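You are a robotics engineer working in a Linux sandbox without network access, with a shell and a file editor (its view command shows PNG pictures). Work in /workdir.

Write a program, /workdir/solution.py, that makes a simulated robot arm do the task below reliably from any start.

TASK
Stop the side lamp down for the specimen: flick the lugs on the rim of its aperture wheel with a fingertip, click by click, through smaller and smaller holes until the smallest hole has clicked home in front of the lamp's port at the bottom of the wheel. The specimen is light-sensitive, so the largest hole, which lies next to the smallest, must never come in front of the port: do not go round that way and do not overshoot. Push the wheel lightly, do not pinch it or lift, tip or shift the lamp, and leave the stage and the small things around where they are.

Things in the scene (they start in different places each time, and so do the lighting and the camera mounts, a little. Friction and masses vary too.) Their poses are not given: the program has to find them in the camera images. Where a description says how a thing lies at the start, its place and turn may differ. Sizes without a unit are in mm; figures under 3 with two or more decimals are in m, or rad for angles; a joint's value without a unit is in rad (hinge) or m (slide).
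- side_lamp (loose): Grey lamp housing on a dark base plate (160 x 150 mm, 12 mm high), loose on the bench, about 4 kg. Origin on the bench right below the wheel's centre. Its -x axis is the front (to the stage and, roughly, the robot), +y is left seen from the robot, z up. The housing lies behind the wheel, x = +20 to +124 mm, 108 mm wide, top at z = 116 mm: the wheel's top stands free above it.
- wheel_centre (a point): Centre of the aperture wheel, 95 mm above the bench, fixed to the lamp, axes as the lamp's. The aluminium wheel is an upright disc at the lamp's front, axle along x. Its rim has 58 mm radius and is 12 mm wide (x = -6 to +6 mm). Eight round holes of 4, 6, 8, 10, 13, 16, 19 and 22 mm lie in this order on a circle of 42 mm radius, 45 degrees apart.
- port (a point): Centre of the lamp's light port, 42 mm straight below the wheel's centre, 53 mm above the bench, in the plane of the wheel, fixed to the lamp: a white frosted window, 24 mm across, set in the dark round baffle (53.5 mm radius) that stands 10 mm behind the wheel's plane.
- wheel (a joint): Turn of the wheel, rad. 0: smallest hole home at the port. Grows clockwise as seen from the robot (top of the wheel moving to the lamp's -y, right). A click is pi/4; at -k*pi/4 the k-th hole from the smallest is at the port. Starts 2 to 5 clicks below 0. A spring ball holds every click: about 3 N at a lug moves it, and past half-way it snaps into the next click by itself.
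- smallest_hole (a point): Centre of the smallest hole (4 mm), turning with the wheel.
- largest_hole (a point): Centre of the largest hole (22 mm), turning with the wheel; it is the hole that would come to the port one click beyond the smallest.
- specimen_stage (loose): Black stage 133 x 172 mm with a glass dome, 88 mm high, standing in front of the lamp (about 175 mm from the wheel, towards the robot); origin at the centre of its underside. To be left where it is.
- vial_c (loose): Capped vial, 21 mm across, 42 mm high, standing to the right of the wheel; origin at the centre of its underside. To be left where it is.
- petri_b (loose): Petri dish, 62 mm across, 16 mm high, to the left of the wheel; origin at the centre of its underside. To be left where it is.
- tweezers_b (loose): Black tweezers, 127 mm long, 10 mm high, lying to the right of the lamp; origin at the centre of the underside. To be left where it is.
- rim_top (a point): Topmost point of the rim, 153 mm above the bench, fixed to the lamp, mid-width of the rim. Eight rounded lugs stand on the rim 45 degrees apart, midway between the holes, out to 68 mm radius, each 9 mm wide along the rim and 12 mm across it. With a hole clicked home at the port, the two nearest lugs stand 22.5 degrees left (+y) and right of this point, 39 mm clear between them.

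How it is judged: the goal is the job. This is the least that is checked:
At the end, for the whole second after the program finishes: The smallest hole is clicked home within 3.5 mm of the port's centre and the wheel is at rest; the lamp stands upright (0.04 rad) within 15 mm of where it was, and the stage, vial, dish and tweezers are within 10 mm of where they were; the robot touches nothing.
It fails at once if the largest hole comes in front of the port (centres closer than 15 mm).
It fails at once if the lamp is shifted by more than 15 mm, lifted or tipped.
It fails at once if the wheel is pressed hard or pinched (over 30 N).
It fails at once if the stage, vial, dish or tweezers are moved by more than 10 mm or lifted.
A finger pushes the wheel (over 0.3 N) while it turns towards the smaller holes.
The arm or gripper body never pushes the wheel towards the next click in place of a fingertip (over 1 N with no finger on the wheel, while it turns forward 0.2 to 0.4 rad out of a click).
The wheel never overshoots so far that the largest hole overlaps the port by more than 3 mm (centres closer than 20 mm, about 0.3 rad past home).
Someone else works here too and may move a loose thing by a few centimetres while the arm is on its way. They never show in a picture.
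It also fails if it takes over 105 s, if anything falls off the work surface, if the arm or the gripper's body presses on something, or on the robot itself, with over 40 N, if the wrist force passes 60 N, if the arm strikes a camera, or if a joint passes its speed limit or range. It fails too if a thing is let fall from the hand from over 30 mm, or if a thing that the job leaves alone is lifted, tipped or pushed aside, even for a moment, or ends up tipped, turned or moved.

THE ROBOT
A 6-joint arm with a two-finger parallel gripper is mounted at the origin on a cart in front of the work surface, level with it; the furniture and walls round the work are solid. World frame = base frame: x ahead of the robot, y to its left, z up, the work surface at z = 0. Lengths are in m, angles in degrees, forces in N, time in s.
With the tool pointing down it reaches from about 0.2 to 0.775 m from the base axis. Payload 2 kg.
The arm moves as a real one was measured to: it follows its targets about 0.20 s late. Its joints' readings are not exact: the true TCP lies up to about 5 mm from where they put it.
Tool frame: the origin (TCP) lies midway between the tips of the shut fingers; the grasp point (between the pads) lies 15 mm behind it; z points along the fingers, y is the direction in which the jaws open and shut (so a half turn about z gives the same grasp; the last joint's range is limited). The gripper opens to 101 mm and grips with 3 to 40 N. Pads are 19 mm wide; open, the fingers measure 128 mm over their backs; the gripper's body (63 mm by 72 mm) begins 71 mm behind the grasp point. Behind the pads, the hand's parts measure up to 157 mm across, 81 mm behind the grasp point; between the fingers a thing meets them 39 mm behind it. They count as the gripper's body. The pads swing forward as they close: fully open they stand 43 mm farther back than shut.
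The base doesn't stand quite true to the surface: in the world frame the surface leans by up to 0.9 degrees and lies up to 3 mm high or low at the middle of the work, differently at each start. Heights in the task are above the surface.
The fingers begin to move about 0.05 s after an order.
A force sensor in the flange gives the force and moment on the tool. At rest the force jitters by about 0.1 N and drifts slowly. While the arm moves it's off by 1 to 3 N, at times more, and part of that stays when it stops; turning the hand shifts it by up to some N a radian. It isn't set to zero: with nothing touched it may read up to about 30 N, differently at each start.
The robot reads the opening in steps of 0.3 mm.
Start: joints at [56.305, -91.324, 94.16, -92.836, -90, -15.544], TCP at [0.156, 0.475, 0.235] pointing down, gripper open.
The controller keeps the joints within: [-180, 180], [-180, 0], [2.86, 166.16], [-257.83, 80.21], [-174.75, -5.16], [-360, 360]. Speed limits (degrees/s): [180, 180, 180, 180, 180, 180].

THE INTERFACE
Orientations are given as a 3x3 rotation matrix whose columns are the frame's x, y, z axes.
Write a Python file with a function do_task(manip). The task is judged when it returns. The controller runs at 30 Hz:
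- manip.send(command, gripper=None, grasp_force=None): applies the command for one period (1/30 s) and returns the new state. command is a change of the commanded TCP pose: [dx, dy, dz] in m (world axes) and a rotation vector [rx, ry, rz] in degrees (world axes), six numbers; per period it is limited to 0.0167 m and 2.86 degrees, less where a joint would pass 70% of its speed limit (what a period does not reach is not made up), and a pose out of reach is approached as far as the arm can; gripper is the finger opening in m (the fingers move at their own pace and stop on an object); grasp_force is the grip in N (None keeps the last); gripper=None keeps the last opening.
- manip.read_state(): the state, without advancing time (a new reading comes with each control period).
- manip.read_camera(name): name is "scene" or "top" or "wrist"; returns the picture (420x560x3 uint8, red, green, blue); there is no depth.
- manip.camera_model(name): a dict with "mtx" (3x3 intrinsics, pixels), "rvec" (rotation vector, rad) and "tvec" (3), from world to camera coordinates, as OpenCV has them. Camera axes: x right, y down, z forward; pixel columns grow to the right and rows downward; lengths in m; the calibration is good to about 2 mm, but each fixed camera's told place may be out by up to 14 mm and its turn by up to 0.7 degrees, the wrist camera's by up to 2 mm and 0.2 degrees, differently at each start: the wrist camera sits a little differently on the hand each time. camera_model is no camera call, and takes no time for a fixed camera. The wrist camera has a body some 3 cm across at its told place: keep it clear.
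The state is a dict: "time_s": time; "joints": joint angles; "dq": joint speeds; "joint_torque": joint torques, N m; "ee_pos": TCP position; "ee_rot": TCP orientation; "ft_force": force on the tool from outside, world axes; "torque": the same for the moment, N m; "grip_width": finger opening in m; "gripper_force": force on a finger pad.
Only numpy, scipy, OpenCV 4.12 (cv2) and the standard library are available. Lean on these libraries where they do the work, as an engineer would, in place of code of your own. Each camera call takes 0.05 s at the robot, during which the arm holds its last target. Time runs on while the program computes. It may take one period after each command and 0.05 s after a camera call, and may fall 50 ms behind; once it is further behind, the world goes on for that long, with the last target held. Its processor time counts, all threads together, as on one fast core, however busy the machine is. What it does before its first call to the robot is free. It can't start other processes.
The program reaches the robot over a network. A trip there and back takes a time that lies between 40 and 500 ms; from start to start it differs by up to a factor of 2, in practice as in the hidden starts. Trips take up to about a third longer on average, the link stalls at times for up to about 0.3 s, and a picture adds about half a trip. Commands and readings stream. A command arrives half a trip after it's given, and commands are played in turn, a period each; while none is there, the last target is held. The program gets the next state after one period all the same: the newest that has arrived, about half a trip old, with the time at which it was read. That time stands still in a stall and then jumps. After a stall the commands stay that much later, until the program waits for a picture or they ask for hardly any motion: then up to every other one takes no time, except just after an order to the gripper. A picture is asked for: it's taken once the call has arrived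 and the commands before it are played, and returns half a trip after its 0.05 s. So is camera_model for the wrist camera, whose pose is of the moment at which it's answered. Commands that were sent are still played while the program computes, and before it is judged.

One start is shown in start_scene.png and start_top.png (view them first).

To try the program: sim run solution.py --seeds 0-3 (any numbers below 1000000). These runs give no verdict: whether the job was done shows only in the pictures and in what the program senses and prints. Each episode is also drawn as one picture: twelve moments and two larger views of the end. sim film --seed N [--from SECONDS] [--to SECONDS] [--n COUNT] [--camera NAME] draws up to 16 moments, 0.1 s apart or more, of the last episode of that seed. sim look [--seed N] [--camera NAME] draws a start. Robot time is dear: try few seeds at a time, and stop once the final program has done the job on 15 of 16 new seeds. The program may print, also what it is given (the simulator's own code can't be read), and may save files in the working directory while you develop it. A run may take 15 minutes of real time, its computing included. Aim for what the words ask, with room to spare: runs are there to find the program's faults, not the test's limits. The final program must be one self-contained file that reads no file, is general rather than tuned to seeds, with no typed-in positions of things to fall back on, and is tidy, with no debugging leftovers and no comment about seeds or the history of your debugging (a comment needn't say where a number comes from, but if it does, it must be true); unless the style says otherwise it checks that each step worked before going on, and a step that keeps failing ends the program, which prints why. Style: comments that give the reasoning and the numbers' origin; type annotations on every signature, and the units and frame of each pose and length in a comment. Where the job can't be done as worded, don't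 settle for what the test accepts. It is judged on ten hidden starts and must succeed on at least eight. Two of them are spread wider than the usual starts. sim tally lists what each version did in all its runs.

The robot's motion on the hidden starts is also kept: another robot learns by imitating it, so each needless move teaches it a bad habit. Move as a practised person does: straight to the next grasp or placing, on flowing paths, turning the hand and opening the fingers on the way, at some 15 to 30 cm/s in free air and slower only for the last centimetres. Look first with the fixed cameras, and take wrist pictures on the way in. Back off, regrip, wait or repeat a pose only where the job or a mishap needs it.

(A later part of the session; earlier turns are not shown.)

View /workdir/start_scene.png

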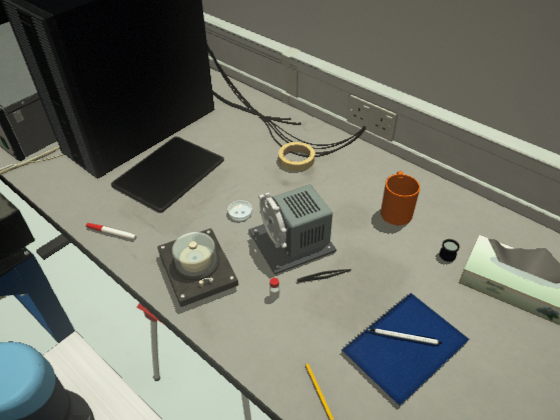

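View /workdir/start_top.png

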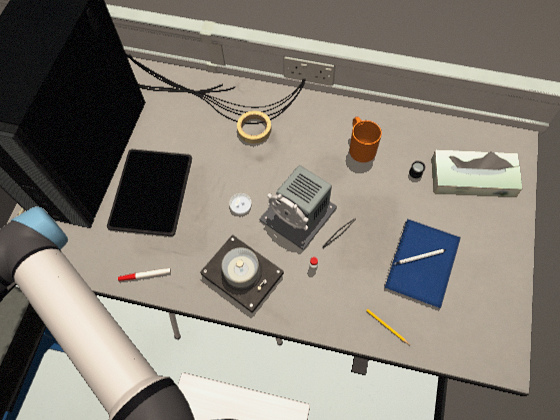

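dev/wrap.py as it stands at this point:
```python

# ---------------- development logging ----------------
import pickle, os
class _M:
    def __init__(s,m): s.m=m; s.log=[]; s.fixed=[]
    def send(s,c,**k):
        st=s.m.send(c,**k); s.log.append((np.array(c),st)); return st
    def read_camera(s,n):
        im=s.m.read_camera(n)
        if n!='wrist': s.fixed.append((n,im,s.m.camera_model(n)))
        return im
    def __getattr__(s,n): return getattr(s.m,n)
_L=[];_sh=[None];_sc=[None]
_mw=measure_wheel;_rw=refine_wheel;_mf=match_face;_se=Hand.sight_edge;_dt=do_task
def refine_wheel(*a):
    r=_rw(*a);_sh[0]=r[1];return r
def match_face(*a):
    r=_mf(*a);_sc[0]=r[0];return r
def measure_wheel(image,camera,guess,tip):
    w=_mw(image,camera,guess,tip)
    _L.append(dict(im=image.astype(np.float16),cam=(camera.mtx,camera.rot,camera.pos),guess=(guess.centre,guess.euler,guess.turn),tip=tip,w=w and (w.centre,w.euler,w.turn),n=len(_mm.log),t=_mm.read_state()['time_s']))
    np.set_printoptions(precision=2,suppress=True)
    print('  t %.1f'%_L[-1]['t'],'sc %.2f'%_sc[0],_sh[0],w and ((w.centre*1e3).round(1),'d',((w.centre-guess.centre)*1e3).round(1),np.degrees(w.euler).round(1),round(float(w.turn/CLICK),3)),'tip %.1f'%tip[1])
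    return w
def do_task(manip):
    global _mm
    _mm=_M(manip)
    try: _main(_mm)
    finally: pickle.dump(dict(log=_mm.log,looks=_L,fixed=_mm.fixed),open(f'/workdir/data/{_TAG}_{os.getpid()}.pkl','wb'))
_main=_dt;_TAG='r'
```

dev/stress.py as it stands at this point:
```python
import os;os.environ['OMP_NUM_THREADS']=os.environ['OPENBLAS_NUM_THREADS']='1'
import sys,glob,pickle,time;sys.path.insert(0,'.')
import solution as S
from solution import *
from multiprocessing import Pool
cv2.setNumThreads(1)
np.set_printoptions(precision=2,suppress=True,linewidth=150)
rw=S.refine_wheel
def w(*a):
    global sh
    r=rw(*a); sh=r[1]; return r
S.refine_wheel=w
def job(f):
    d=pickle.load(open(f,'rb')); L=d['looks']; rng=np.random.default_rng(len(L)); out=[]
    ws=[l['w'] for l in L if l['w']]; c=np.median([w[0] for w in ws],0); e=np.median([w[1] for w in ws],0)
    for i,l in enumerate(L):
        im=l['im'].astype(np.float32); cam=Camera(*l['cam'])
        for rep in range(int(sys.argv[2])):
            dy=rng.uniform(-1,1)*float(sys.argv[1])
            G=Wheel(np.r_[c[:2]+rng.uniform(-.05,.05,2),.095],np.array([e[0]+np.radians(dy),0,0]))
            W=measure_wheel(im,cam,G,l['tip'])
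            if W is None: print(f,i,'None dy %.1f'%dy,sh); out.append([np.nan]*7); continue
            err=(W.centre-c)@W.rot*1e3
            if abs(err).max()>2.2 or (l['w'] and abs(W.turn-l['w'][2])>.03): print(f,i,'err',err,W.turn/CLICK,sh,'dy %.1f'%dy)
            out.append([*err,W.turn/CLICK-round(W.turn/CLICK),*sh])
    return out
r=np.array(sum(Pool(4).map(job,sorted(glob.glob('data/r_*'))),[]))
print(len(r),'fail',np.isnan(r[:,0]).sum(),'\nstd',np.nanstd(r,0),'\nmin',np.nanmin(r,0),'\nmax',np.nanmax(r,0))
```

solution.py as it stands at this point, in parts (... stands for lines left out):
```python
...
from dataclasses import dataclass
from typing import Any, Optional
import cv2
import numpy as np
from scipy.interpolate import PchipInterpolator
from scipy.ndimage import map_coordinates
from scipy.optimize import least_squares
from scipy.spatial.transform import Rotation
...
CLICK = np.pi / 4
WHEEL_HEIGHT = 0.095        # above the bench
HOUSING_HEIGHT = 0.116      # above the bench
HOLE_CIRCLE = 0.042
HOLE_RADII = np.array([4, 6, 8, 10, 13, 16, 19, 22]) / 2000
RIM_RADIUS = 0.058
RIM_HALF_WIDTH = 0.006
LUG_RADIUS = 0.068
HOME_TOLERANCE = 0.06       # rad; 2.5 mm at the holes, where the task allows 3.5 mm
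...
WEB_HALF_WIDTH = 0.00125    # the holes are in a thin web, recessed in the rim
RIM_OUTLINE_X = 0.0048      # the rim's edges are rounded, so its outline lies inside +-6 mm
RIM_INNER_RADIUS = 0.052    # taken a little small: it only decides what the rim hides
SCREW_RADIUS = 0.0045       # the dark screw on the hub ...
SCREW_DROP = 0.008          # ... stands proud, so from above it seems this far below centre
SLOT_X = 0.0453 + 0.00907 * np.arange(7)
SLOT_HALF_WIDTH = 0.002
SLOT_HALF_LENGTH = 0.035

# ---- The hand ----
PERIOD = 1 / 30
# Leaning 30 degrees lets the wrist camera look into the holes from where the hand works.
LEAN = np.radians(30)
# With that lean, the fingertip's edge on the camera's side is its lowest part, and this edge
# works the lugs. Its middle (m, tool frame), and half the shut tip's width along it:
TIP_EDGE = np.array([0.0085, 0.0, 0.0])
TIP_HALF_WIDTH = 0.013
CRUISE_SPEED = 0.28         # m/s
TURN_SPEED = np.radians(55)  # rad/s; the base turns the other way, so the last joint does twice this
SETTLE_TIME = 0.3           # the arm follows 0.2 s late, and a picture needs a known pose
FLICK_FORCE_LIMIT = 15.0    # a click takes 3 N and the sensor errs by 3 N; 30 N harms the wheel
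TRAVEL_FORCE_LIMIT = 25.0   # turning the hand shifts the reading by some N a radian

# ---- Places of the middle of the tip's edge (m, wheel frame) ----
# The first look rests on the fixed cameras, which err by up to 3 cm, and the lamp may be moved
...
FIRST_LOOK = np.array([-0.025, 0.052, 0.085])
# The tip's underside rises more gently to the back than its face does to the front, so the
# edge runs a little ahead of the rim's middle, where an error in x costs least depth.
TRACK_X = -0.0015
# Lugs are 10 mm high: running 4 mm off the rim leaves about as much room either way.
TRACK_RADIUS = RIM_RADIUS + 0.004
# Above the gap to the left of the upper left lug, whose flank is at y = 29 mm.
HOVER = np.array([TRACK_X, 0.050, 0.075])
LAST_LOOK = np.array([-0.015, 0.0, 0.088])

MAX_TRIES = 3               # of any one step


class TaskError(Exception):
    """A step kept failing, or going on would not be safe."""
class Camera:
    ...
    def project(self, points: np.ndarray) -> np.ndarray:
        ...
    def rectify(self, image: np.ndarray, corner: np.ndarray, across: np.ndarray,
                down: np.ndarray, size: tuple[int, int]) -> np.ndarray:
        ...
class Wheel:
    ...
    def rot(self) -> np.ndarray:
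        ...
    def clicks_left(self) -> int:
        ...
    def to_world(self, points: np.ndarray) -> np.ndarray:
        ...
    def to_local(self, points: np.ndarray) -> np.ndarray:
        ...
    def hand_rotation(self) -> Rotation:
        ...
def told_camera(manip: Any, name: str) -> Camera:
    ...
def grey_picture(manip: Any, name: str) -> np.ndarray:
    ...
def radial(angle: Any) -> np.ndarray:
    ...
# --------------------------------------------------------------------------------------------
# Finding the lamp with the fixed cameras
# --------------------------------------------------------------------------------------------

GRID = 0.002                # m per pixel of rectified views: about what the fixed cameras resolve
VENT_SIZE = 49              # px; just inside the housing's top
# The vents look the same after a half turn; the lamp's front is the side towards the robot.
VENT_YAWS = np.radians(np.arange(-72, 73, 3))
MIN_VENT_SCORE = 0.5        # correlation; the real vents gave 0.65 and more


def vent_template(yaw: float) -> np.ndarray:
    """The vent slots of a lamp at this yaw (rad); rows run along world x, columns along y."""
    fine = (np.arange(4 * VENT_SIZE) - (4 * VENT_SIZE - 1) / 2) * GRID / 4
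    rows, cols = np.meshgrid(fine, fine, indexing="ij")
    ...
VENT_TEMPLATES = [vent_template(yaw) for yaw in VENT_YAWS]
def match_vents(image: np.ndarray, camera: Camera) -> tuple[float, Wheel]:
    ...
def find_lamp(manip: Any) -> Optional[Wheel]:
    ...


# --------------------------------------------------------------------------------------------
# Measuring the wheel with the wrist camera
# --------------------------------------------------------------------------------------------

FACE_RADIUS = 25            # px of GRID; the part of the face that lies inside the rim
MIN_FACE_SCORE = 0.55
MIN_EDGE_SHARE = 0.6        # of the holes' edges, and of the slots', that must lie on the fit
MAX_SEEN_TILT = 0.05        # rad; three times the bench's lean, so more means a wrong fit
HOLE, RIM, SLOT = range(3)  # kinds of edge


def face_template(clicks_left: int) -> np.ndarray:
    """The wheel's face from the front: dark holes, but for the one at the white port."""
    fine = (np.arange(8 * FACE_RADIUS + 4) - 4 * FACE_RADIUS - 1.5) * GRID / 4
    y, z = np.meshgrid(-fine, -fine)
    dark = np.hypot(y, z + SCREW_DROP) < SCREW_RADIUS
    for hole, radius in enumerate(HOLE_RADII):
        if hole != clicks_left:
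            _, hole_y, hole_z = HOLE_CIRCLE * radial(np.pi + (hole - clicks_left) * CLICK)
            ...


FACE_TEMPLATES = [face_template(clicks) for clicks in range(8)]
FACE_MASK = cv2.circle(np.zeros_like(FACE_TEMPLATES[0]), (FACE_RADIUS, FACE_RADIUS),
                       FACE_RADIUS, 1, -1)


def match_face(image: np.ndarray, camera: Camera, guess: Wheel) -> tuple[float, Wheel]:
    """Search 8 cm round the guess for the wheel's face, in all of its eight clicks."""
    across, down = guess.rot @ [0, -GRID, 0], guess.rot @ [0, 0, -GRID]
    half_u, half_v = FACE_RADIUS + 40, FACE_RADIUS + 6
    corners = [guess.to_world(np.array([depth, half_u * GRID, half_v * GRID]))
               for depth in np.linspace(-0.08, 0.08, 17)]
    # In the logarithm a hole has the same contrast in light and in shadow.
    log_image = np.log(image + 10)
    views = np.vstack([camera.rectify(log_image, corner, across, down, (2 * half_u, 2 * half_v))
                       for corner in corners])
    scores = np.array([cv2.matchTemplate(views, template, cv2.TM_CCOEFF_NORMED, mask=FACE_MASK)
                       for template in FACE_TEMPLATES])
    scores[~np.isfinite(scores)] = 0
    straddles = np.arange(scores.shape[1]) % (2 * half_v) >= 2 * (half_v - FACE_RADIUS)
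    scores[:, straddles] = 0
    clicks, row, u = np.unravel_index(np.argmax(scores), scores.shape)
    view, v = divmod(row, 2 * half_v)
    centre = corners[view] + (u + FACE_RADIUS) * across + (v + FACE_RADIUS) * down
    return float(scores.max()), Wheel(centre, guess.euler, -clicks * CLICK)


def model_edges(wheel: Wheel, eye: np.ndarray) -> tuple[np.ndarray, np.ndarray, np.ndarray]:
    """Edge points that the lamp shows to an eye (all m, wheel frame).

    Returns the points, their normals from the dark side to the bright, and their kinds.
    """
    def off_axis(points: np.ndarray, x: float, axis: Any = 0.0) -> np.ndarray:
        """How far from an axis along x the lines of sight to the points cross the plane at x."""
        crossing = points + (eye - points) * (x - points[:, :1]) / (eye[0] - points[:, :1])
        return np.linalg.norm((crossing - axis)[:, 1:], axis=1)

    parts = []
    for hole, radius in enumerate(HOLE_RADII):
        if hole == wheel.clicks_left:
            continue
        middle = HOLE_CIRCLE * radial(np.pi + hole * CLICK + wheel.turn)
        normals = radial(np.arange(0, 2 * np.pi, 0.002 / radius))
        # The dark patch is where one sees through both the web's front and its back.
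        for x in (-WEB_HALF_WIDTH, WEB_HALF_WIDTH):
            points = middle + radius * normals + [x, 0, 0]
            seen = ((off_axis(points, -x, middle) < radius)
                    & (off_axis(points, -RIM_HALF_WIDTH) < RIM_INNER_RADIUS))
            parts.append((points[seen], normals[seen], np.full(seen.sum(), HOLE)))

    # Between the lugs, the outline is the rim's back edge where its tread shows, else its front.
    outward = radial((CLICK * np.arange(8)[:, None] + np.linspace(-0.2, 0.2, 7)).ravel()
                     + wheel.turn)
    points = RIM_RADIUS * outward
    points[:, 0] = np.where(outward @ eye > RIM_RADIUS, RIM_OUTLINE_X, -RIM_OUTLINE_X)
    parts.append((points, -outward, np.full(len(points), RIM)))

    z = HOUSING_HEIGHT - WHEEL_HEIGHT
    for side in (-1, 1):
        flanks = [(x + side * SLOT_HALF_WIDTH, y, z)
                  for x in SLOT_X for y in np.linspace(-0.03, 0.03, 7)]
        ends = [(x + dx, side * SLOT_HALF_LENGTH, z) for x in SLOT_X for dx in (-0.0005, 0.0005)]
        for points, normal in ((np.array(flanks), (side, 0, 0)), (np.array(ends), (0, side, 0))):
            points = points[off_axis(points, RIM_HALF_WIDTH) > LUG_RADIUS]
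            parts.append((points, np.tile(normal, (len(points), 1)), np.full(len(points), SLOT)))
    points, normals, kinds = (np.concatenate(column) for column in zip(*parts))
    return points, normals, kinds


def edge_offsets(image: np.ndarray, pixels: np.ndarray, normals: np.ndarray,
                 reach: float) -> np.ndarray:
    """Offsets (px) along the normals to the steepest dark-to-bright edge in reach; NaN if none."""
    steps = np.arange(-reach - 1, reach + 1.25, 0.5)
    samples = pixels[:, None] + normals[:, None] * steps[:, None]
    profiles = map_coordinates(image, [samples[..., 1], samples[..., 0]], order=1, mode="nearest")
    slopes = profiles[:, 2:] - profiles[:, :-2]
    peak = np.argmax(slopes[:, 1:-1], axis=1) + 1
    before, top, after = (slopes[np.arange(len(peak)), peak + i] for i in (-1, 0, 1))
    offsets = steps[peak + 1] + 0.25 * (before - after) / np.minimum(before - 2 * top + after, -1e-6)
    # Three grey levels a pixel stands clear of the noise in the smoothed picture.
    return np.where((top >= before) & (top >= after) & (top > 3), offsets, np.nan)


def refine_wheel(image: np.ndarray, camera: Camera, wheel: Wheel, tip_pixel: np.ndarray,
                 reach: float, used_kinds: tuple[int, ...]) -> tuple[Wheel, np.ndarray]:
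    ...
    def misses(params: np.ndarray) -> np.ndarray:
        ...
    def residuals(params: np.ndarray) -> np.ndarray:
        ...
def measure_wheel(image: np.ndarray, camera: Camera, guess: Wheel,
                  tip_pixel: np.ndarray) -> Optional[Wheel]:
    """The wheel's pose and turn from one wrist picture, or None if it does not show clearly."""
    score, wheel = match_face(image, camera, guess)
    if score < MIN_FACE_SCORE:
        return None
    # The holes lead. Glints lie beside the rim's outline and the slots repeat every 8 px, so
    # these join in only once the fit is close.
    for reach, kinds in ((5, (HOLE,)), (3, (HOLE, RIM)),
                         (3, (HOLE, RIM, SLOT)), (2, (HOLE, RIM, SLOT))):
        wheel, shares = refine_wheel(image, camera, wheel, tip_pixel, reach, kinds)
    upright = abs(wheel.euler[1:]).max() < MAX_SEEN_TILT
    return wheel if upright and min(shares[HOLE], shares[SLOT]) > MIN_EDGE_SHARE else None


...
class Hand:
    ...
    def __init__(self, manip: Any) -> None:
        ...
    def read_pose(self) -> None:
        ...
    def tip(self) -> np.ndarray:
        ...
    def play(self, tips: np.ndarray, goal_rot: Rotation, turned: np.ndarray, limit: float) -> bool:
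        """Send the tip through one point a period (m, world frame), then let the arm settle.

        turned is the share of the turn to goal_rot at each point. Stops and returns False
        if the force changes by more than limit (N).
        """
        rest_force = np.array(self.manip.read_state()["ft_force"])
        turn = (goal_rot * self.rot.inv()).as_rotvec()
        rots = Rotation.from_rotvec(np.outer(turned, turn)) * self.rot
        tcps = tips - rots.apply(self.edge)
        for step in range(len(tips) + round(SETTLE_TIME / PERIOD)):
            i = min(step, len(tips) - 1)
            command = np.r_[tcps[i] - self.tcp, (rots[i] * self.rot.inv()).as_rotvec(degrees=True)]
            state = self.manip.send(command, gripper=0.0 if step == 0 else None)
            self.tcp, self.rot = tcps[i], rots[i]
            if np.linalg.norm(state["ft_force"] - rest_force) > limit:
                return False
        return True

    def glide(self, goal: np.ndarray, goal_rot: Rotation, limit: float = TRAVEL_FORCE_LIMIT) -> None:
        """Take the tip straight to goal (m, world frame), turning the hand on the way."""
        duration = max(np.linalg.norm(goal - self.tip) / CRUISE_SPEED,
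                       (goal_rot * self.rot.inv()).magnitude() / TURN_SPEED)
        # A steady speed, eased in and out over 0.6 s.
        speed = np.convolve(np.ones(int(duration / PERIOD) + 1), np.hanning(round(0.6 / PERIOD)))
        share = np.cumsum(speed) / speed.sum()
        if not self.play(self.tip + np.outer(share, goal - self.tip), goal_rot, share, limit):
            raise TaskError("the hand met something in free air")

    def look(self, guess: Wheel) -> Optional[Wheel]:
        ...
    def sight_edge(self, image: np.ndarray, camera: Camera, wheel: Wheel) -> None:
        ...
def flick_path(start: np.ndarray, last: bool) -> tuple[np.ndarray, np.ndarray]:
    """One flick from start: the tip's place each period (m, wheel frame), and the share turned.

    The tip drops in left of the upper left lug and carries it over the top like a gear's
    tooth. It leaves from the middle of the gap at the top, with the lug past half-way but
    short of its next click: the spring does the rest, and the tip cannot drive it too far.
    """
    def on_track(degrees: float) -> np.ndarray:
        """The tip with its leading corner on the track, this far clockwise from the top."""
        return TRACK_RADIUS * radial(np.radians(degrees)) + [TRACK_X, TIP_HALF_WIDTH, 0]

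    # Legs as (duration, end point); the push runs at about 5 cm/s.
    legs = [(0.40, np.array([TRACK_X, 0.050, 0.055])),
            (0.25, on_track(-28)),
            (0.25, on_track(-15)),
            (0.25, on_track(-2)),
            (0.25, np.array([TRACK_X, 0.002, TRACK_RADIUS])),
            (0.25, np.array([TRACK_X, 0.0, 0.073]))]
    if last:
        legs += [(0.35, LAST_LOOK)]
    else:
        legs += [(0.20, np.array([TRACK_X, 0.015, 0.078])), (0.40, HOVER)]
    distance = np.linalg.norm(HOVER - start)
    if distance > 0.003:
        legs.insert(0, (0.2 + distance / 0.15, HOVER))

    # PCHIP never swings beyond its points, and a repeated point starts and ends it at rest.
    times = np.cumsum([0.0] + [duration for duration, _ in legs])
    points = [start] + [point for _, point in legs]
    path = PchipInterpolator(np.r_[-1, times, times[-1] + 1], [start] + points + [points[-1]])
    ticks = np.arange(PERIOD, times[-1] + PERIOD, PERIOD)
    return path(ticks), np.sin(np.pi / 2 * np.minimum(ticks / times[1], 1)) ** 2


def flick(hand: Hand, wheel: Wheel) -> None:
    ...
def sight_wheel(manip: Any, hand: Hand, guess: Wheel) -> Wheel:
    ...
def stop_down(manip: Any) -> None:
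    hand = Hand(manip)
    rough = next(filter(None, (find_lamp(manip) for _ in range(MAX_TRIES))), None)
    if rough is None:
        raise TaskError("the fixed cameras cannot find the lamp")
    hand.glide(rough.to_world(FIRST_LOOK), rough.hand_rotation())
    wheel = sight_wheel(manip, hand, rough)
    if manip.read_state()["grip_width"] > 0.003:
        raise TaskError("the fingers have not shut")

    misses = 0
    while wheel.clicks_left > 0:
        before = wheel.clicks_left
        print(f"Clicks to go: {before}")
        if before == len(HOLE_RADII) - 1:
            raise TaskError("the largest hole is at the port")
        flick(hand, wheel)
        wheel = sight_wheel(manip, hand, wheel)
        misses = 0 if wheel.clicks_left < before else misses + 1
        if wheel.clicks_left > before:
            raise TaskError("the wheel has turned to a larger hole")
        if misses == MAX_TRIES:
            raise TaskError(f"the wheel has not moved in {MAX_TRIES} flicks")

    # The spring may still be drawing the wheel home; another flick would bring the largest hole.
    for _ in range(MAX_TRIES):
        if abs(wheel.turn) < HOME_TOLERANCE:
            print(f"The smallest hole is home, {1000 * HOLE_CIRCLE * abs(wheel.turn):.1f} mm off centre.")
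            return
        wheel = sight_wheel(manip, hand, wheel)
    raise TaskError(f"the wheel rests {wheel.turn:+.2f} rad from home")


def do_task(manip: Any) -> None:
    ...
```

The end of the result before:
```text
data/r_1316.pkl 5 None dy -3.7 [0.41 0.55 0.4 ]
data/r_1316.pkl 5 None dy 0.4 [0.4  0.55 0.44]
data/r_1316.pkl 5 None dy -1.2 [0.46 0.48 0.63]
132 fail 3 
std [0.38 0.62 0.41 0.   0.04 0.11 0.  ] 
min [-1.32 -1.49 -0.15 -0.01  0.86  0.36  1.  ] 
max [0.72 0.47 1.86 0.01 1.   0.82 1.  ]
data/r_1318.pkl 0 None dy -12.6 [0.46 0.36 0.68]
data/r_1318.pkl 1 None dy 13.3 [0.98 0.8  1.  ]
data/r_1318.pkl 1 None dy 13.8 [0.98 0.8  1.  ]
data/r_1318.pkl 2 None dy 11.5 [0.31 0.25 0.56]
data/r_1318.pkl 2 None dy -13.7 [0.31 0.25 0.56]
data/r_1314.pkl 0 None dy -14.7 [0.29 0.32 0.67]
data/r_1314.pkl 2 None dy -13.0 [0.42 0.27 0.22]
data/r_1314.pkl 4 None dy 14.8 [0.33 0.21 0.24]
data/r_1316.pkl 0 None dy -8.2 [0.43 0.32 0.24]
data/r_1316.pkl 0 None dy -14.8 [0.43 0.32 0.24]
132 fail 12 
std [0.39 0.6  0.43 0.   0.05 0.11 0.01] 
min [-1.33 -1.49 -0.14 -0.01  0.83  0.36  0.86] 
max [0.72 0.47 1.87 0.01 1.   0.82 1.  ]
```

```bash
cd /workdir; cat > dev/t4.py <<'E'
import sys,glob,pickle,time;sys.path.insert(0,'.')
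from solution import *
np.set_printoptions(precision=2,suppress=True,linewidth=150)
for f,i,dy in (('data/r_1316.pkl',5,0),('data/r_1316.pkl',0,-8.2),('data/r_1318.pkl',1,13.5),('data/r_1318.pkl',2,11.5)):
    L=pickle.load(open(f,'rb'))['looks']; l=L[i]; c,e,_=L[1]['w']
    im=l['im'].astype(np.float32); cam=Camera(*l['cam'])
    sc,W=match_face(im,cam,Wheel(*l['guess'][:1],l['guess'][1]+[np.radians(dy),0,0]))
    pr=lambda W,sh: print((W.centre-c)*1e3,np.degrees(W.euler-e),round(W.turn/CLICK,2),sh)
    pr(W,sc)
    for reach, kinds in ((5, (HOLE,)), (3, (HOLE, RIM)),(3, (HOLE, RIM, SLOT)), (2, (HOLE, RIM, SLOT))):
        W,sh=refine_wheel(im,cam,W,l['tip'],reach,kinds); pr(W,sh)
    print()
E
python3 dev/t4.py
```

```text
[-0.   -0.37  0.06] [ 0.14 -0.    0.14] -7.0 0.9166547656059265
[-1.72 -0.74  2.58] [ 1.32  0.83 -0.16] -6.98 [0.38 0.   0.  ]
[ 1.37 -0.3  -1.07] [ 1.49  1.2  -0.17] -6.98 [0.39 0.52 0.  ]
[ 0.78 -0.46 -0.34] [ 1.32  0.58 -0.24] -6.99 [0.38 0.5  0.42]
[ 0.94 -0.41 -0.46] [ 1.22  0.44 -0.12] -7.0 [0.42 0.5  0.44]

[  7.15  -1.32 -10.18] [-7.42  1.15 -0.16] -5.0 0.6457070112228394
[ 5.65 -1.07 -6.41] [-3.53  1.71 -0.16] -5.04 [0.48 0.   0.  ]
[ 3.2  -1.41 -2.47] [-1.14  0.34 -0.31] -5.02 [0.74 0.46 0.  ]
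[ 1.2  -1.82 -0.19] [-0.14 -0.11 -0.2 ] -5.0 [0.91 0.59 1.  ]
[ 0.81 -1.84  0.21] [ 0.09 -0.   -0.04] -5.0 [0.94 0.54 1.  ]

[ 1.98 -2.32 -5.93] [13.55 -0.08 -0.03] -2.0 0.5333847403526306
[-7.61 -3.5   4.16] [ 9.35 -0.38 -0.21] -2.03 [0.24 0.   0.  ]
[-8.46 -3.01  4.78] [ 8.05 -0.15 -0.21] -2.01 [0.2  0.25 0.  ]
[-9.86 -3.19  6.82] [ 8.59 -0.61  5.05] -2.11 [0.25 0.18 0.54]
[-9.93 -3.36  7.54] [ 8.15 -0.5   6.42] -2.15 [0.29 0.2  0.75]

[ 1.26 -1.52 -8.01] [11.5  0.   0. ] -1.0 0.6231513619422913
[-1.43 -2.74 -3.06] [12.45  3.72 -0.21] -0.89 [0.24 0.   0.  ]
[-2.45 -2.51 -1.5 ] [12.07  2.62 -0.21] -0.86 [0.3  0.23 0.  ]
[-4.18 -2.86  0.57] [12.99  1.94  6.83] -0.98 [0.35 0.27 0.31]
[-3.94 -2.48 -0.09] [12.51  1.41  7.73] -1.01 [0.3  0.25 0.58]
```

```bash
cd /workdir; python3 - <<'E'
s=open('solution.py').read()
s=s.replace('''def match_face(image: np.ndarray, camera: Camera, guess: Wheel) -> tuple[float, Wheel]:
    """Search 8 cm round the guess for the wheel's face, in all of its eight clicks."""
''','''def match_face(image: np.ndarray, camera: Camera, guess: Wheel) -> list[Wheel]:
    """Search 8 cm round the guess for the wheel's face; give the likeliest clicks, best first.

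    The match does not settle the click: with the smallest hole at the port or the largest, the
    other seven grow in the same order and differ by only one size.
    """
''')
a=s.index("    clicks, row, u = np.unravel_index"); b=s.index("def model_edges")
s=s[:a]+'''    candidates = []
    for clicks in np.argsort(-scores.max(axis=(1, 2)))[:2]:
        _, score, _, (u, row) = cv2.minMaxLoc(scores[clicks])
        view, v = divmod(row, 2 * half_v)
        centre = corners[view] + (u + FACE_RADIUS) * across + (v + FACE_RADIUS) * down
        if score > MIN_FACE_SCORE:
            candidates.append(Wheel(centre, guess.euler, -clicks * CLICK))
    return candidates


'''+s[b:]
a=s.index("    score, wheel = match_face(image"); b=s.index("# ------",a)
s=s[:a]+'''    # Match and fit bear some 6 degrees of wrong yaw; a lamp that was moved may be turned more.
    for yaw_change in np.radians([0, -9, 9, -18, 18]):
        turned = Wheel(guess.centre, guess.euler + [yaw_change, 0, 0])
        for wheel in match_face(image, camera, turned):
            for reach, kinds in FIT_PASSES:
                wheel, shares = refine_wheel(image, camera, wheel, tip_pixel, reach, kinds)
            if (min(shares[HOLE], shares[SLOT]) > MIN_EDGE_SHARE
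                    and abs(wheel.euler[1:]).max() < MAX_SEEN_TILT):
                return wheel
    return None


'''+s[b:]
s=s.replace('''MIN_FACE_SCORE = 0.55
MIN_EDGE_SHARE = 0.6        # of the holes' edges, and of the slots', that must lie on the fit
''','''MIN_FACE_SCORE = 0.55       # correlation; the real face gave about 0.9
# Of the holes' edges, and of the slots', that must lie on the fit. The right click gave over
# 0.8 of the holes' edges and a wrong one under 0.55.
MIN_EDGE_SHARE = 0.68
''')
s=s.replace('''HOLE, RIM, SLOT = range(3)  # kinds of edge
''','''HOLE, RIM, SLOT = range(3)  # kinds of edge
# Passes of the edge fit as (reach in px, kinds). The holes lead. Glints lie beside the rim's
# outline and the slots repeat every 8 px, so these join in only once the fit is close.
FIT_PASSES = ((5, (HOLE,)), (3, (HOLE, RIM)), (3, (HOLE, RIM, SLOT)), (2, (HOLE, RIM, SLOT)))
''')
s=s.replace("eased in and out over 0.6 s","eased in and out over 0.7 s").replace("round(0.6 / PERIOD)","round(0.7 / PERIOD)")
open('solution.py','w').write(s)
w=open('dev/wrap.py').read()
w=w.replace("r=_mf(*a);_sc[0]=r[0];return r","r=_mf(*a);_sc[0]=(_sc[0] or 0)+1;return r").replace("    w=_mw(image","    _sc[0]=0\n    w=_mw(image").replace("'sc %.2f'","'n %d'")
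open('dev/wrap.py','w').write(w)
E
python3 dev/stress.py 4 4; python3 dev/stress.py 20 6
```

```text
88 fail 0 
std [0.38 0.62 0.41 0.   0.04 0.11 0.  ] 
min [-1.32 -1.49 -0.15 -0.01  0.86  0.36  1.  ] 
max [0.72 0.47 1.86 0.01 1.   0.82 1.  ]
132 fail 0 
std [0.39 0.62 0.41 0.   0.05 0.12 0.02] 
min [-1.33 -1.49 -0.19 -0.01  0.7   0.36  0.8 ] 
max [0.72 0.48 1.86 0.01 1.   0.82 1.  ]
```

```bash
cd /workdir; cat solution.py dev/wrap.py > dev/_run.py; sim run dev/_run.py --seeds 4-11 | grep -v "Clicks to\|printed\|drawn" | sed 's/array//g'
```

```text
seed 4: ran (16.52 s, 0.6 s of it while the program computed)
  peaks (forces smoothed over 0.04 s; joint_speed as a share of its limit): {'wrist_N': 4.08, 'joint_speed': 0.4}
      t 5.1 n 1 [0.99 0.74 1.  ] (([648.5,  16.9,  99.1]), 'd', ([14. , -2.7,  4.1]), ([-17.2,   0.2,  -0.1]), -2.996) tip 216.7
      t 8.9 n 1 [0.98 0.7  1.  ] (([647.8,  18.5,  99. ]), 'd', ([-0.7,  1.5, -0.1]), ([-17.3,   0.3,  -0.1]), -1.999) tip 211.8
      t 12.1 n 1 [0.88 0.7  1.  ] (([647.7,  18.3,  99. ]), 'd', ([-0. , -0.1, -0. ]), ([-17.3,   0.3,  -0.2]), -0.999) tip 211.8
      t 15.1 n 1 [0.88 0.75 1.  ] (([647.4,  17.5,  99.5]), 'd', ([-0.3, -0.8,  0.5]), ([-17.2,   0.3,  -0.1]), -0.003) tip 211.9
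    The smallest hole is home, 0.1 mm off centre.
seed 5: ran (16.82 s, 0.75 s of it while the program computed)
  peaks (forces smoothed over 0.04 s; joint_speed as a share of its limit): {'wrist_N': 3.77, 'joint_speed': 0.35}
      t 5.5 n 1 [1.   0.55 1.  ] (([681.4, -64.1,  94.7]), 'd', ([ 7.1,  1.9, -0.3]), ([-20.4,   0. ,   1.1]), -3.0) tip 216.7
      t 9.2 n 1 [0.96 0.55 1.  ] (([681.2, -62.8,  94.4]), 'd', ([-0.3,  1.3, -0.3]), ([-20.5,  -0. ,   1.2]), -2.002) tip 211.1
      t 12.4 n 1 [0.88 0.61 1.  ] (([681.3, -63. ,  94.3]), 'd', ([ 0.1, -0.2, -0.1]), ([-20.6,  -0. ,   1. ]), -1.0) tip 211.0
      t 15.3 n 1 [0.9  0.55 1.  ] (([680.6, -63.4,  95.5]), 'd', ([-0.7, -0.4,  1.2]), ([-20.4,  -0.1,   2. ]), -0.017) tip 211.0
    The smallest hole is home, 0.6 mm off centre.
seed 6: ran (16.52 s, 0.65 s of it while the program computed)
  peaks (forces smoothed over 0.04 s; joint_speed as a share of its limit): {'wrist_N': 3.32, 'joint_speed': 0.36}
      t 5.4 n 1 [0.99 0.79 1.  ] (([665.5, -15. , 100.9]), 'd', ([-4.8, -5. ,  5.9]), ([-22.6,   0.5,   0. ]), -2.996) tip 216.7
      t 9.0 n 1 [0.96 0.66 1.  ] (([665.5, -13.9, 101. ]), 'd', ([-0.1,  1.1,  0.1]), ([-22.7,   0.5,   0.1]), -1.998) tip 215.3
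      t 12.2 n 1 [0.91 0.7  1.  ] (([665.5, -14. , 100.9]), 'd', ([ 0. , -0.1, -0.1]), ([-22.6,   0.5,   0.1]), -1.001) tip 215.2
      t 15.1 n 1 [0.89 0.73 1.  ] (([664.8, -14.8, 101.8]), 'd', ([-0.7, -0.7,  0.9]), ([-22.5,   0.6,   0. ]), 0.0) tip 215.3
    The smallest hole is home, 0.0 mm off centre.
seed 7: ran (23.48 s, 1.13 s of it while the program computed)
  peaks (forces smoothed over 0.04 s; joint_speed as a share of its limit): {'wrist_N': 3.99, 'joint_speed': 0.32}
      t 5.3 n 1 [0.94 0.71 1.  ] (([603.9,  -2.1, 100.1]), 'd', ([5.3, 0.3, 5.1]), ([-39.7,  -0.1,   1.2]), -4.999) tip 216.7
      t 9.0 n 1 [0.97 0.57 1.  ] (([604.2,  -1.3,  99.7]), 'd', ([ 0.3,  0.8, -0.4]), ([-39.8,  -0.2,   1.2]), -4.001) tip 214.6
      t 12.3 n 1 [1.   0.59 1.  ] (([603.8,  -1.3, 100. ]), 'd', ([-0.4, -0.1,  0.3]), ([-39.8,  -0.1,   1.2]), -2.999) tip 214.6
      t 15.6 n 1 [0.98 0.55 1.  ] (([604.1,  -1.1,  99.9]), 'd', ([ 0.3,  0.3, -0.1]), ([-39.8,  -0.1,   1.2]), -2.001) tip 214.6
      t 18.9 n 1 [0.87 0.61 1.  ] (([604. ,  -1.1,  99.9]), 'd', ([-0.1,  0. ,  0. ]), ([-39.8,  -0.1,   1.1]), -0.999) tip 214.6
      t 22.0 n 1 [0.87 0.73 1.  ] (([603.4,  -1.8, 100.7]), 'd', ([-0.6, -0.7,  0.8]), ([-39.7,   0. ,   0.9]), 0.004) tip 214.6
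    The smallest hole is home, 0.1 mm off centre.
seed 8: ran (12.82 s, 0.36 s of it while the program computed)
  peaks (forces smoothed over 0.04 s; joint_speed as a share of its limit): {'wrist_N': 5.97, 'joint_speed': 0.42}
      t 5.0 n 1 [0.97 0.77 1.  ] (([612.8,  13.5,  98.3]), 'd', ([-5.3,  5.5,  3.3]), ([-12.4,   0.1,   0.4]), -2.002) tip 216.7
      t 8.5 n 1 [0.91 0.7  1.  ] (([611.4,  15.6,  98.1]), 'd', ([-1.4,  2. , -0.2]), ([-12.6,   0.2,   0.3]), -1.001) tip 215.6
      t 11.3 n 1 [0.91 0.71 1.  ] (([610.9,  14.6,  99. ]), 'd', ([-0.5, -1. ,  0.9]), ([-12.6,   0.3,  -0.1]), 0.004) tip 215.7
    The smallest hole is home, 0.1 mm off centre.
seed 9: ran (18.47 s, 0.68 s of it while the program computed)
  peaks (forces smoothed over 0.04 s; joint_speed as a share of its limit): {'wrist_N': 3.65, 'joint_speed': 0.46}
      t 4.6 n 1 [1.   0.82 1.  ] (([651. ,  75.2,  96.4]), 'd', ([-4.6, -4. ,  1.4]), ([ 1.6,  0.6, -0.2]), -3.998) tip 216.7
      t 8.1 n 1 [0.99 0.79 1.  ] (([650.6,  76.2,  96.5]), 'd', ([-0.4,  1. ,  0. ]), ([ 1.6,  0.6, -0.1]), -2.998) tip 213.8
      t 11.2 n 1 [0.96 0.82 1.  ] (([650.5,  76.2,  96.5]), 'd', ([-0.1,  0. ,  0.1]), ([ 1.6,  0.7, -0. ]), -2.001) tip 213.7
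      t 14.3 n 1 [0.92 0.82 1.  ] (([650.4,  76.2,  96.6]), 'd', ([-0.1, -0.1,  0.1]), ([ 1.7,  0.7, -0. ]), -1.003) tip 213.7
      t 17.1 n 1 [0.89 0.7  1.  ] (([650.5,  75.3,  97. ]), 'd', ([ 0.1, -0.9,  0.3]), ([ 1.8,  0.7, -0. ]), -0.004) tip 213.7
    The smallest hole is home, 0.1 mm off centre.
seed 10: ran (23.06 s, 0.77 s of it while the program computed)
  peaks (forces smoothed over 0.04 s; joint_speed as a share of its limit): {'wrist_N': 5.08, 'joint_speed': 0.33}
      t 5.5 n 1 [0.95 0.89 1.  ] (([646.9, -90.6,  98.4]), 'd', ([ -4.3, -10.8,   3.4]), ([-28.5,   0.5,   0.2]), -4.998) tip 216.7
      t 9.1 n 1 [0.98 0.77 1.  ] (([647.1, -89.5,  98.3]), 'd', ([ 0.2,  1. , -0.1]), ([-28.5,   0.5,   0.1]), -3.997) tip 215.7
      t 12.3 n 1 [0.99 0.8  1.  ] (([647.1, -89.5,  98.3]), 'd', ([0. , 0.1, 0. ]), ([-28.6,   0.6,   0.3]), -3.001) tip 215.6
      t 15.5 n 1 [0.99 0.75 1.  ] (([647.6, -88.1,  98.3]), 'd', ([ 0.5,  1.4, -0. ]), ([-28.5,   0.6,   0.2]), -1.998) tip 215.6
      t 18.7 n 1 [0.9  0.79 1.  ] (([647. , -89.6,  98.4]), 'd', ([-0.6, -1.5,  0. ]), ([-28.5,   0.6,   0.3]), -1.003) tip 215.6
      t 21.6 n 1 [0.9  0.68 1.  ] (([646.3, -90.4,  99.1]), 'd', ([-0.7, -0.8,  0.8]), ([-28.4,   0.5,   0.4]), -0.005) tip 215.6
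    The smallest hole is home, 0.2 mm off centre.
seed 11: ran (13.0 s, 0.38 s of it while the program computed)
  peaks (forces smoothed over 0.04 s; joint_speed as a share of its limit): {'wrist_N': 3.31, 'joint_speed': 0.32}
      t 5.0 n 1 [0.99 0.8  1.  ] (([560.5, -61.6,  96. ]), 'd', ([21.8,  3.1,  1. ]), ([-44.3,  -0.6,   0.5]), -1.995) tip 216.7
      t 8.6 n 1 [0.93 0.77 1.  ] (([560.6, -60.5,  95.9]), 'd', ([ 0.1,  1.1, -0.1]), ([-44.3,  -0.5,   0.6]), -1.001) tip 217.1
      t 11.6 n 1 [0.88 0.84 1.  ] (([559.9, -61. ,  96.8]), 'd', ([-0.7, -0.5,  0.9]), ([-44.2,  -0.5,   0.6]), -0.001) tip 217.0
    The smallest hole is home, 0.0 mm off centre.
8 run
```

```bash
cd /workdir; ls pics | tr '\n' ' '; cat > dev/t5.py <<'E'
import sys,glob,pickle,time;sys.path.insert(0,'.')
from solution import *
np.set_printoptions(precision=1,suppress=True,linewidth=150)
for f in sorted(glob.glob('data/r_*')):
    d=pickle.load(open(f,'rb')); c,e,_=d['looks'][1]['w']; s=''
    for n,im,m in d['fixed'][:2]:
        R=cv2.Rodrigues(m['rvec'])[0].T; cam=Camera(m['mtx'],R,-R@m['tvec']); g=cv2.cvtColor(im,cv2.COLOR_RGB2GRAY).astype(np.float32)
        sc,W=match_vents(g,cam)
        u=cam.project(W.to_world(np.array([.072,0,.021]))); cv2.circle(g,tuple(int(a) for a in u),17,float(g[int(u[1])-18,int(u[0])]),-1)
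        s+=f' {n} {sc:.2f} (false {match_vents(g,cam)[0]:.2f}) {(c-W.centre)[:2]*1e3} {np.degrees(e[0]-W.euler[0]):.1f} |'
    print(c[:2]*1e3,s)
E
python3 dev/t5.py
python3 - <<'E'
import cv2,glob,numpy as np,re
fs=sorted(glob.glob('/workdir/pics/film_*'),key=lambda f:[int(x) for x in re.findall(r'\d+',f)])[-12:]
o=[]
for f in fs:
    im=cv2.imread(f); a=im[:225,:300]; b=im[450:675,900:]
    g=lambda x:cv2.cvtColor(x,cv2.COLOR_BGR2GRAY)
    x=cv2.resize(np.dstack([g(a),g(a),g(b)])[50:200,70:260],None,fx=2.4,fy=2.4); cv2.putText(x,f[-8:],(5,20),0,.6,(0,255,255),2); o.append(x)
cv2.imwrite('/workdir/pics/a.png',np.vstack([np.hstack(o[i:i+4]) for i in (0,4,8)]))
E
```

View /workdir/pics/a.png

```text
a.png b.png film_10_3.png film_10_4.png film_14_0.png film_14_1.png film_14_2.png film_14_3.png film_22_10.png film_22_11.png film_22_4.png film_22_5.png film_22_6.png film_22_7.png film_22_8.png film_22_9.png film_8_1.png film_8_2.png look_1.png look_2.png look_3.png w0.png w1.png [642.9 -32.9]  top 0.86 (false 0.51) [-8.6  7.1] 0.3 | scene 0.80 (false 0.49) [-2.6  1.1] 0.3 |
[670.4  17.1]  top 0.85 (false 0.50) [-14.6  -1.3] 0.5 | scene 0.81 (false 0.50) [ 9.4 -9.3] 0.5 |
[662.  -6.]  top 0.85 (false 0.53) [0.4 9.8] 0.7 | scene 0.82 (false 0.51) [6.1 3.6] -2.3 |
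[554.4  21.3]  top 0.74 (false 0.47) [ 13.2 -14.5] 1.0 | scene 0.71 (false 0.49) [-2.8 -0.5] 1.0 |
[647.8  18.5]  top 0.81 (false 0.52) [16.7  0. ] 0.7 | scene 0.81 (false 0.50) [ 9.8 -2.3] -2.3 |
[604.2  -1.3]  top 0.82 (false 0.54) [-1.5 -0.9] -0.8 | scene 0.81 (false 0.53) [12.5  3.1] -0.8 |
[681.2 -62.8]  top 0.69 (false 0.49) [8.9 5.2] 0.5 | scene 0.80 (false 0.49) [4.9 1.2] 0.5 |
[665.5 -13.9]  top 0.81 (false 0.53) [1.2 4.1] -1.7 | scene 0.86 (false 0.48) [-10.8 -11.9] -1.7 |
[611.4  15.6]  top 0.81 (false 0.53) [-1.7  8.5] -0.6 | scene 0.81 (false 0.49) [-11.7   6.5] -0.6 |
[650.6  76.2]  top 0.81 (false 0.52) [-13.   2.] -1.4 | scene 0.73 (false 0.49) [ 3. -8.] -1.4 |
[647.1 -89.5]  top 0.80 (false 0.47) [ 3.9 -5.8] 1.5 | scene 0.81 (false 0.49) [-12.1 -13.8] 1.5 |
[560.6 -60.5]  top 0.79 (false 0.51) [21.9  0.2] 0.7 | scene 0.77 (false 0.49) [21.9  8.2] 0.7 |
```

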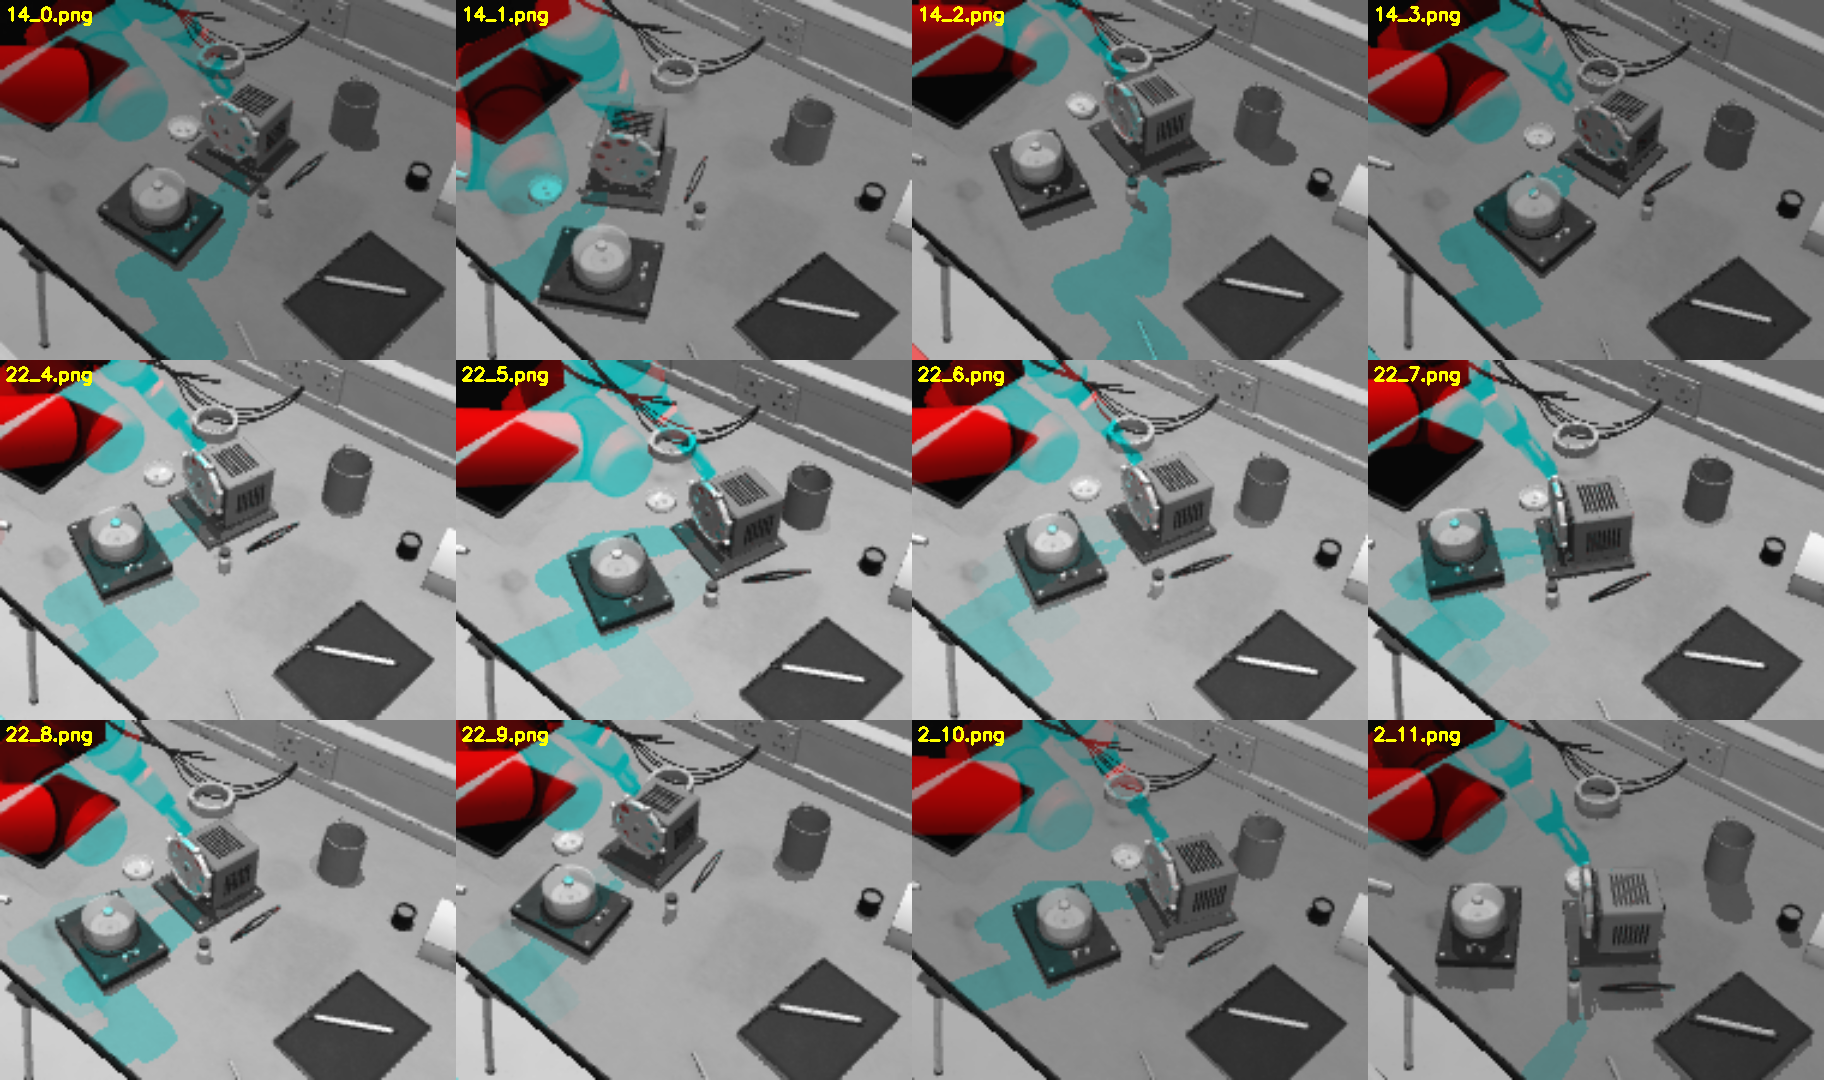

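```bash
cd /workdir; python3 - <<'E'
s=open('solution.py').read()
def rep(a,b):
    global s
    assert a in s,a
    s=s.replace(a,b)
rep('''# works the lugs. Its middle (m, tool frame), and half the shut tip's width along it:
TIP_EDGE = np.array([0.0085, 0.0, 0.0])
TIP_HALF_WIDTH = 0.013
''','''# works the lugs.
TIP_EDGE = np.array([0.0095, 0.0, 0.0])     # its middle (m, tool frame): half a pad's width out
TIP_HALF_WIDTH = 0.0135     # m along the edge: one finger's thickness, (128 - 101) / 2 mm
''')
rep("TURN_SPEED = np.radians(55)  # rad/s; the base turns the other way, so the last joint does twice this",
    "TURN_SPEED = np.radians(55)  # rad/s; the last joint runs faster, as it undoes the base's turn too")
rep("np.arange(-72, 73, 3)","np.arange(-81, 82, 3)")
rep("MIN_VENT_SCORE = 0.5        # correlation; the real vents gave 0.65 and more","MIN_VENT_SCORE = 0.6        # correlation; the vents give 0.7 to 0.85, other things up to 0.55")
rep("gripper=0.0 if step == 0 else None","gripper=0.0")
rep("# Legs as (duration, end point); the push runs at about 5 cm/s.","# Legs as (duration in s, end point in m in the wheel frame); the push runs at about 5 cm/s.")
rep("np.array([TRACK_X, 0.050, 0.055])","np.array([TRACK_X, HOVER[1], 0.055])")
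rep('''        """The tip with its leading corner on the track, this far clockwise from the top."""''','''        """The tip (m, wheel frame) with its leading corner on the track, clockwise from the top."""''')
rep("LAST_LOOK = np.array","# Up and out from the last flick, clear of the wheel, with its face still in view.\nLAST_LOOK = np.array")
rep("MIN_FACE_SCORE = 0.55       # correlation; the real face gave about 0.9","MIN_FACE_SCORE = 0.55       # correlation; the face gives about 0.9")
rep('''    offsets = steps[peak + 1] + 0.25 * (before - after) / np.minimum(before - 2 * top + after, -1e-6)
''','''    # A parabola through the three places the edge between the samples.
    bend = np.minimum(before - 2 * top + after, -1e-6)
    offsets = steps[peak + 1] + 0.25 * (before - after) / bend
''')
rep('''            print(f"The smallest hole is home, {1000 * HOLE_CIRCLE * abs(wheel.turn):.1f} mm off centre.")
''','''            off_centre = HOLE_CIRCLE * abs(wheel.turn)
            print(f"The smallest hole is home, {1000 * off_centre:.1f} mm off centre.")
''')
open('solution.py','w').write(s)
E
cat > dev/wrong.py <<'E'
import os;os.environ['OMP_NUM_THREADS']=os.environ['OPENBLAS_NUM_THREADS']='1'
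import sys,glob,pickle;sys.path.insert(0,'.')
from solution import *
from multiprocessing import Pool
def job(f):
    out=[]
    for l in pickle.load(open(f,'rb'))['looks']:
        if not l['w']: continue
        im=l['im'].astype(np.float32); cam=Camera(*l['cam']); W0=Wheel(*l['w'])
        for dk in (0,-1,1):
            W=Wheel(W0.centre,W0.euler,-((W0.clicks_left+dk)%8)*CLICK)
            for reach,kinds in FIT_PASSES: W,sh=refine_wheel(im,cam,W,l['tip'],reach,kinds)
            out.append((W0.clicks_left,dk,sh[0]))
    return out
r=np.array(sum(Pool(4).map(job,glob.glob('data/r_*')),[]))
for k in range(6): print(k,[ (dk,r[(r[:,0]==k)&(r[:,1]==dk),2].min().round(2).item(),r[(r[:,0]==k)&(r[:,1]==dk),2].max().round(2).item()) for dk in (0,-1,1)])
E
python3 dev/wrong.py
cat > dev/fault.py <<'E'
_TAG='f'
_fl=find_lamp;_fk=flick;_cnt=[0,0]
def find_lamp(m):
    w=_fl(m);_cnt[0]+=1
    if _cnt[0]==1:
        a=np.random.default_rng(int(w.centre[0]*1e6)).uniform(0,2*np.pi) if ANG is None else ANG
        w.centre=w.centre+w.rot@[DIST*np.cos(a),DIST*np.sin(a),0]; w.euler=w.euler+[np.radians(DYAW),0,0]; print('offset dir',np.degrees(a))
    return w
def flick(hand,wheel):
    global FLICK_FORCE_LIMIT
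    _cnt[1]+=1
    FLICK_FORCE_LIMIT=2.3 if (_cnt[1]==1 and MODE=='guard') else 15.
    if _cnt[1]==1 and MODE=='miss': wheel=Wheel(wheel.centre+[0,0,.014],wheel.euler,wheel.turn)
    _fk(hand,wheel)
E
mk(){ (cat solution.py dev/wrap.py; echo "$2"; cat dev/fault.py) > dev/_$1.py; }
mk fa "ANG=0.2;DIST=.055;DYAW=12;MODE='guard'"; mk fb "ANG=3.6;DIST=.055;DYAW=-12;MODE='miss'"; mk fc "ANG=4.9;DIST=.035;DYAW=0;MODE=''"
for p in "fa 8" "fb 11" "fc 8"; do set -- $p; sim run dev/_$1.py --seeds $2 | grep -v "printed" | sed 's/array//g'; done
```

```text
0 [(0, 0.86, 0.95), (-1, 0.38, 0.53), (1, 0.33, 0.46)]
1 [(0, 0.87, 0.93), (-1, 0.23, 0.32), (1, 0.32, 0.47)]
2 [(0, 0.96, 0.99), (-1, 0.27, 0.32), (1, 0.29, 0.45)]
3 [(0, 0.96, 1.0), (-1, 0.31, 0.39), (1, 0.35, 0.43)]
4 [(0, 0.94, 1.0), (-1, 0.33, 0.39), (1, 0.29, 0.46)]
5 [(0, 0.91, 0.95), (-1, 0.39, 0.42), (1, 0.32, 0.37)]
seed 8: ran (14.69 s, 0.59 s of it while the program computed)
  peaks (forces smoothed over 0.04 s; joint_speed as a share of its limit): {'wrist_N': 4.28, 'joint_speed': 0.43}
    offset dir 11.459155902616466
      t 5.2 n 2 [0.96 0.55 1.  ] (([612.8,  13.4,  97.7]), 'd', ([-60.2,   5.8,   2.7]), ([-12.3,   0.2,   0.2]), -1.999) tip 214.7
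    The lamp has been moved; following it.
      t 7.1 n 1 [0.97 0.7  1.  ] (([611.1,  14.8,  98.2]), 'd', ([-1.8,  1.4,  0.5]), ([-12.7,   0.2,   0.3]), -1.999) tip 215.6
    Clicks to go: 2
    The flick met too much force; lifting out.
      t 9.9 n 1 [0.95 0.73 1.  ] (([611.3,  14.6,  98.7]), 'd', ([ 0.3, -0.2,  0.5]), ([-12.5,   0.2,   0.4]), -1.002) tip 215.6
    Clicks to go: 1
      t 13.2 n 1 [0.91 0.73 1.  ] (([611. ,  14.5,  98.9]), 'd', ([-0.3, -0.1,  0.2]), ([-12.6,   0.3,   0.1]), 0.002) tip 215.6
    The smallest hole is home, 0.1 mm off centre.
seed 8 drawn, picture: /workdir/pics/film_23_8.png
1 run
seed 11: ran (19.73 s, 1.13 s of it while the program computed)
  peaks (forces smoothed over 0.04 s; joint_speed as a share of its limit): {'wrist_N': 3.45, 'joint_speed': 0.3}
    offset dir 206.26480624709637
      t 5.3 n 5 None None tip 214.7
    The wheel does not show clearly; looking from farther back.
      t 8.2 n 1 [0.98 0.74 0.9 ] (([560.3, -61.2,  96.2]), 'd', ([21.6,  3.5,  1.2]), ([-44.2,  -0.5,   0.4]), -1.993) tip 214.7
    Clicks to go: 2
      t 11.9 n 1 [0.98 0.86 1.  ] (([560.8, -60.4,  95.8]), 'd', ([ 0.5,  0.8, -0.4]), ([-44.3,  -0.5,   0.6]), -1.999) tip 217.1
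    Clicks to go: 2
      t 15.4 n 1 [0.94 0.79 1.  ] (([560.6, -60.4,  95.9]), 'd', ([-0.2, -0.1,  0.1]), ([-44.3,  -0.5,   0.7]), -1.003) tip 217.1
    Clicks to go: 1
      t 18.3 n 1 [0.88 0.84 1.  ] (([559.9, -61.1,  96.8]), 'd', ([-0.7, -0.7,  0.9]), ([-44.2,  -0.5,   0.5]), 0.001) tip 217.0
    The smallest hole is home, 0.0 mm off centre.
seed 11 drawn, picture: /workdir/pics/film_24_11.png
1 run
seed 8: ran (14.53 s, 0.66 s of it while the program computed)
  peaks (forces smoothed over 0.04 s; joint_speed as a share of its limit): {'wrist_N': 3.77, 'joint_speed': 0.42}
    offset dir 280.7493196141034
      t 5.2 n 1 [0.97 0.75 1.  ] (([612.6,  13.3,  98.6]), 'd', ([-4.7, 40.3,  3.6]), ([-12.4,   0.2,  -0. ]), -1.995) tip 214.7
    The lamp has been moved; following it.
      t 6.9 n 1 [0.97 0.68 1.  ] (([611.4,  15.1,  98.2]), 'd', ([-1.2,  1.7, -0.4]), ([-12.7,   0.1,   0.2]), -1.998) tip 214.7
    Clicks to go: 2
      t 10.2 n 1 [0.88 0.73 1.  ] (([611.4,  15.6,  98.1]), 'd', ([ 0. ,  0.5, -0.1]), ([-12.7,   0.2,   0.2]), -1.0) tip 215.6
    Clicks to go: 1
      t 13.1 n 1 [0.92 0.71 1.  ] (([611. ,  14.6,  98.9]), 'd', ([-0.4, -1. ,  0.8]), ([-12.6,   0.3,  -0. ]), 0.004) tip 215.6
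    The smallest hole is home, 0.1 mm off centre.
seed 8 drawn, picture: /workdir/pics/film_25_8.png
1 run
```

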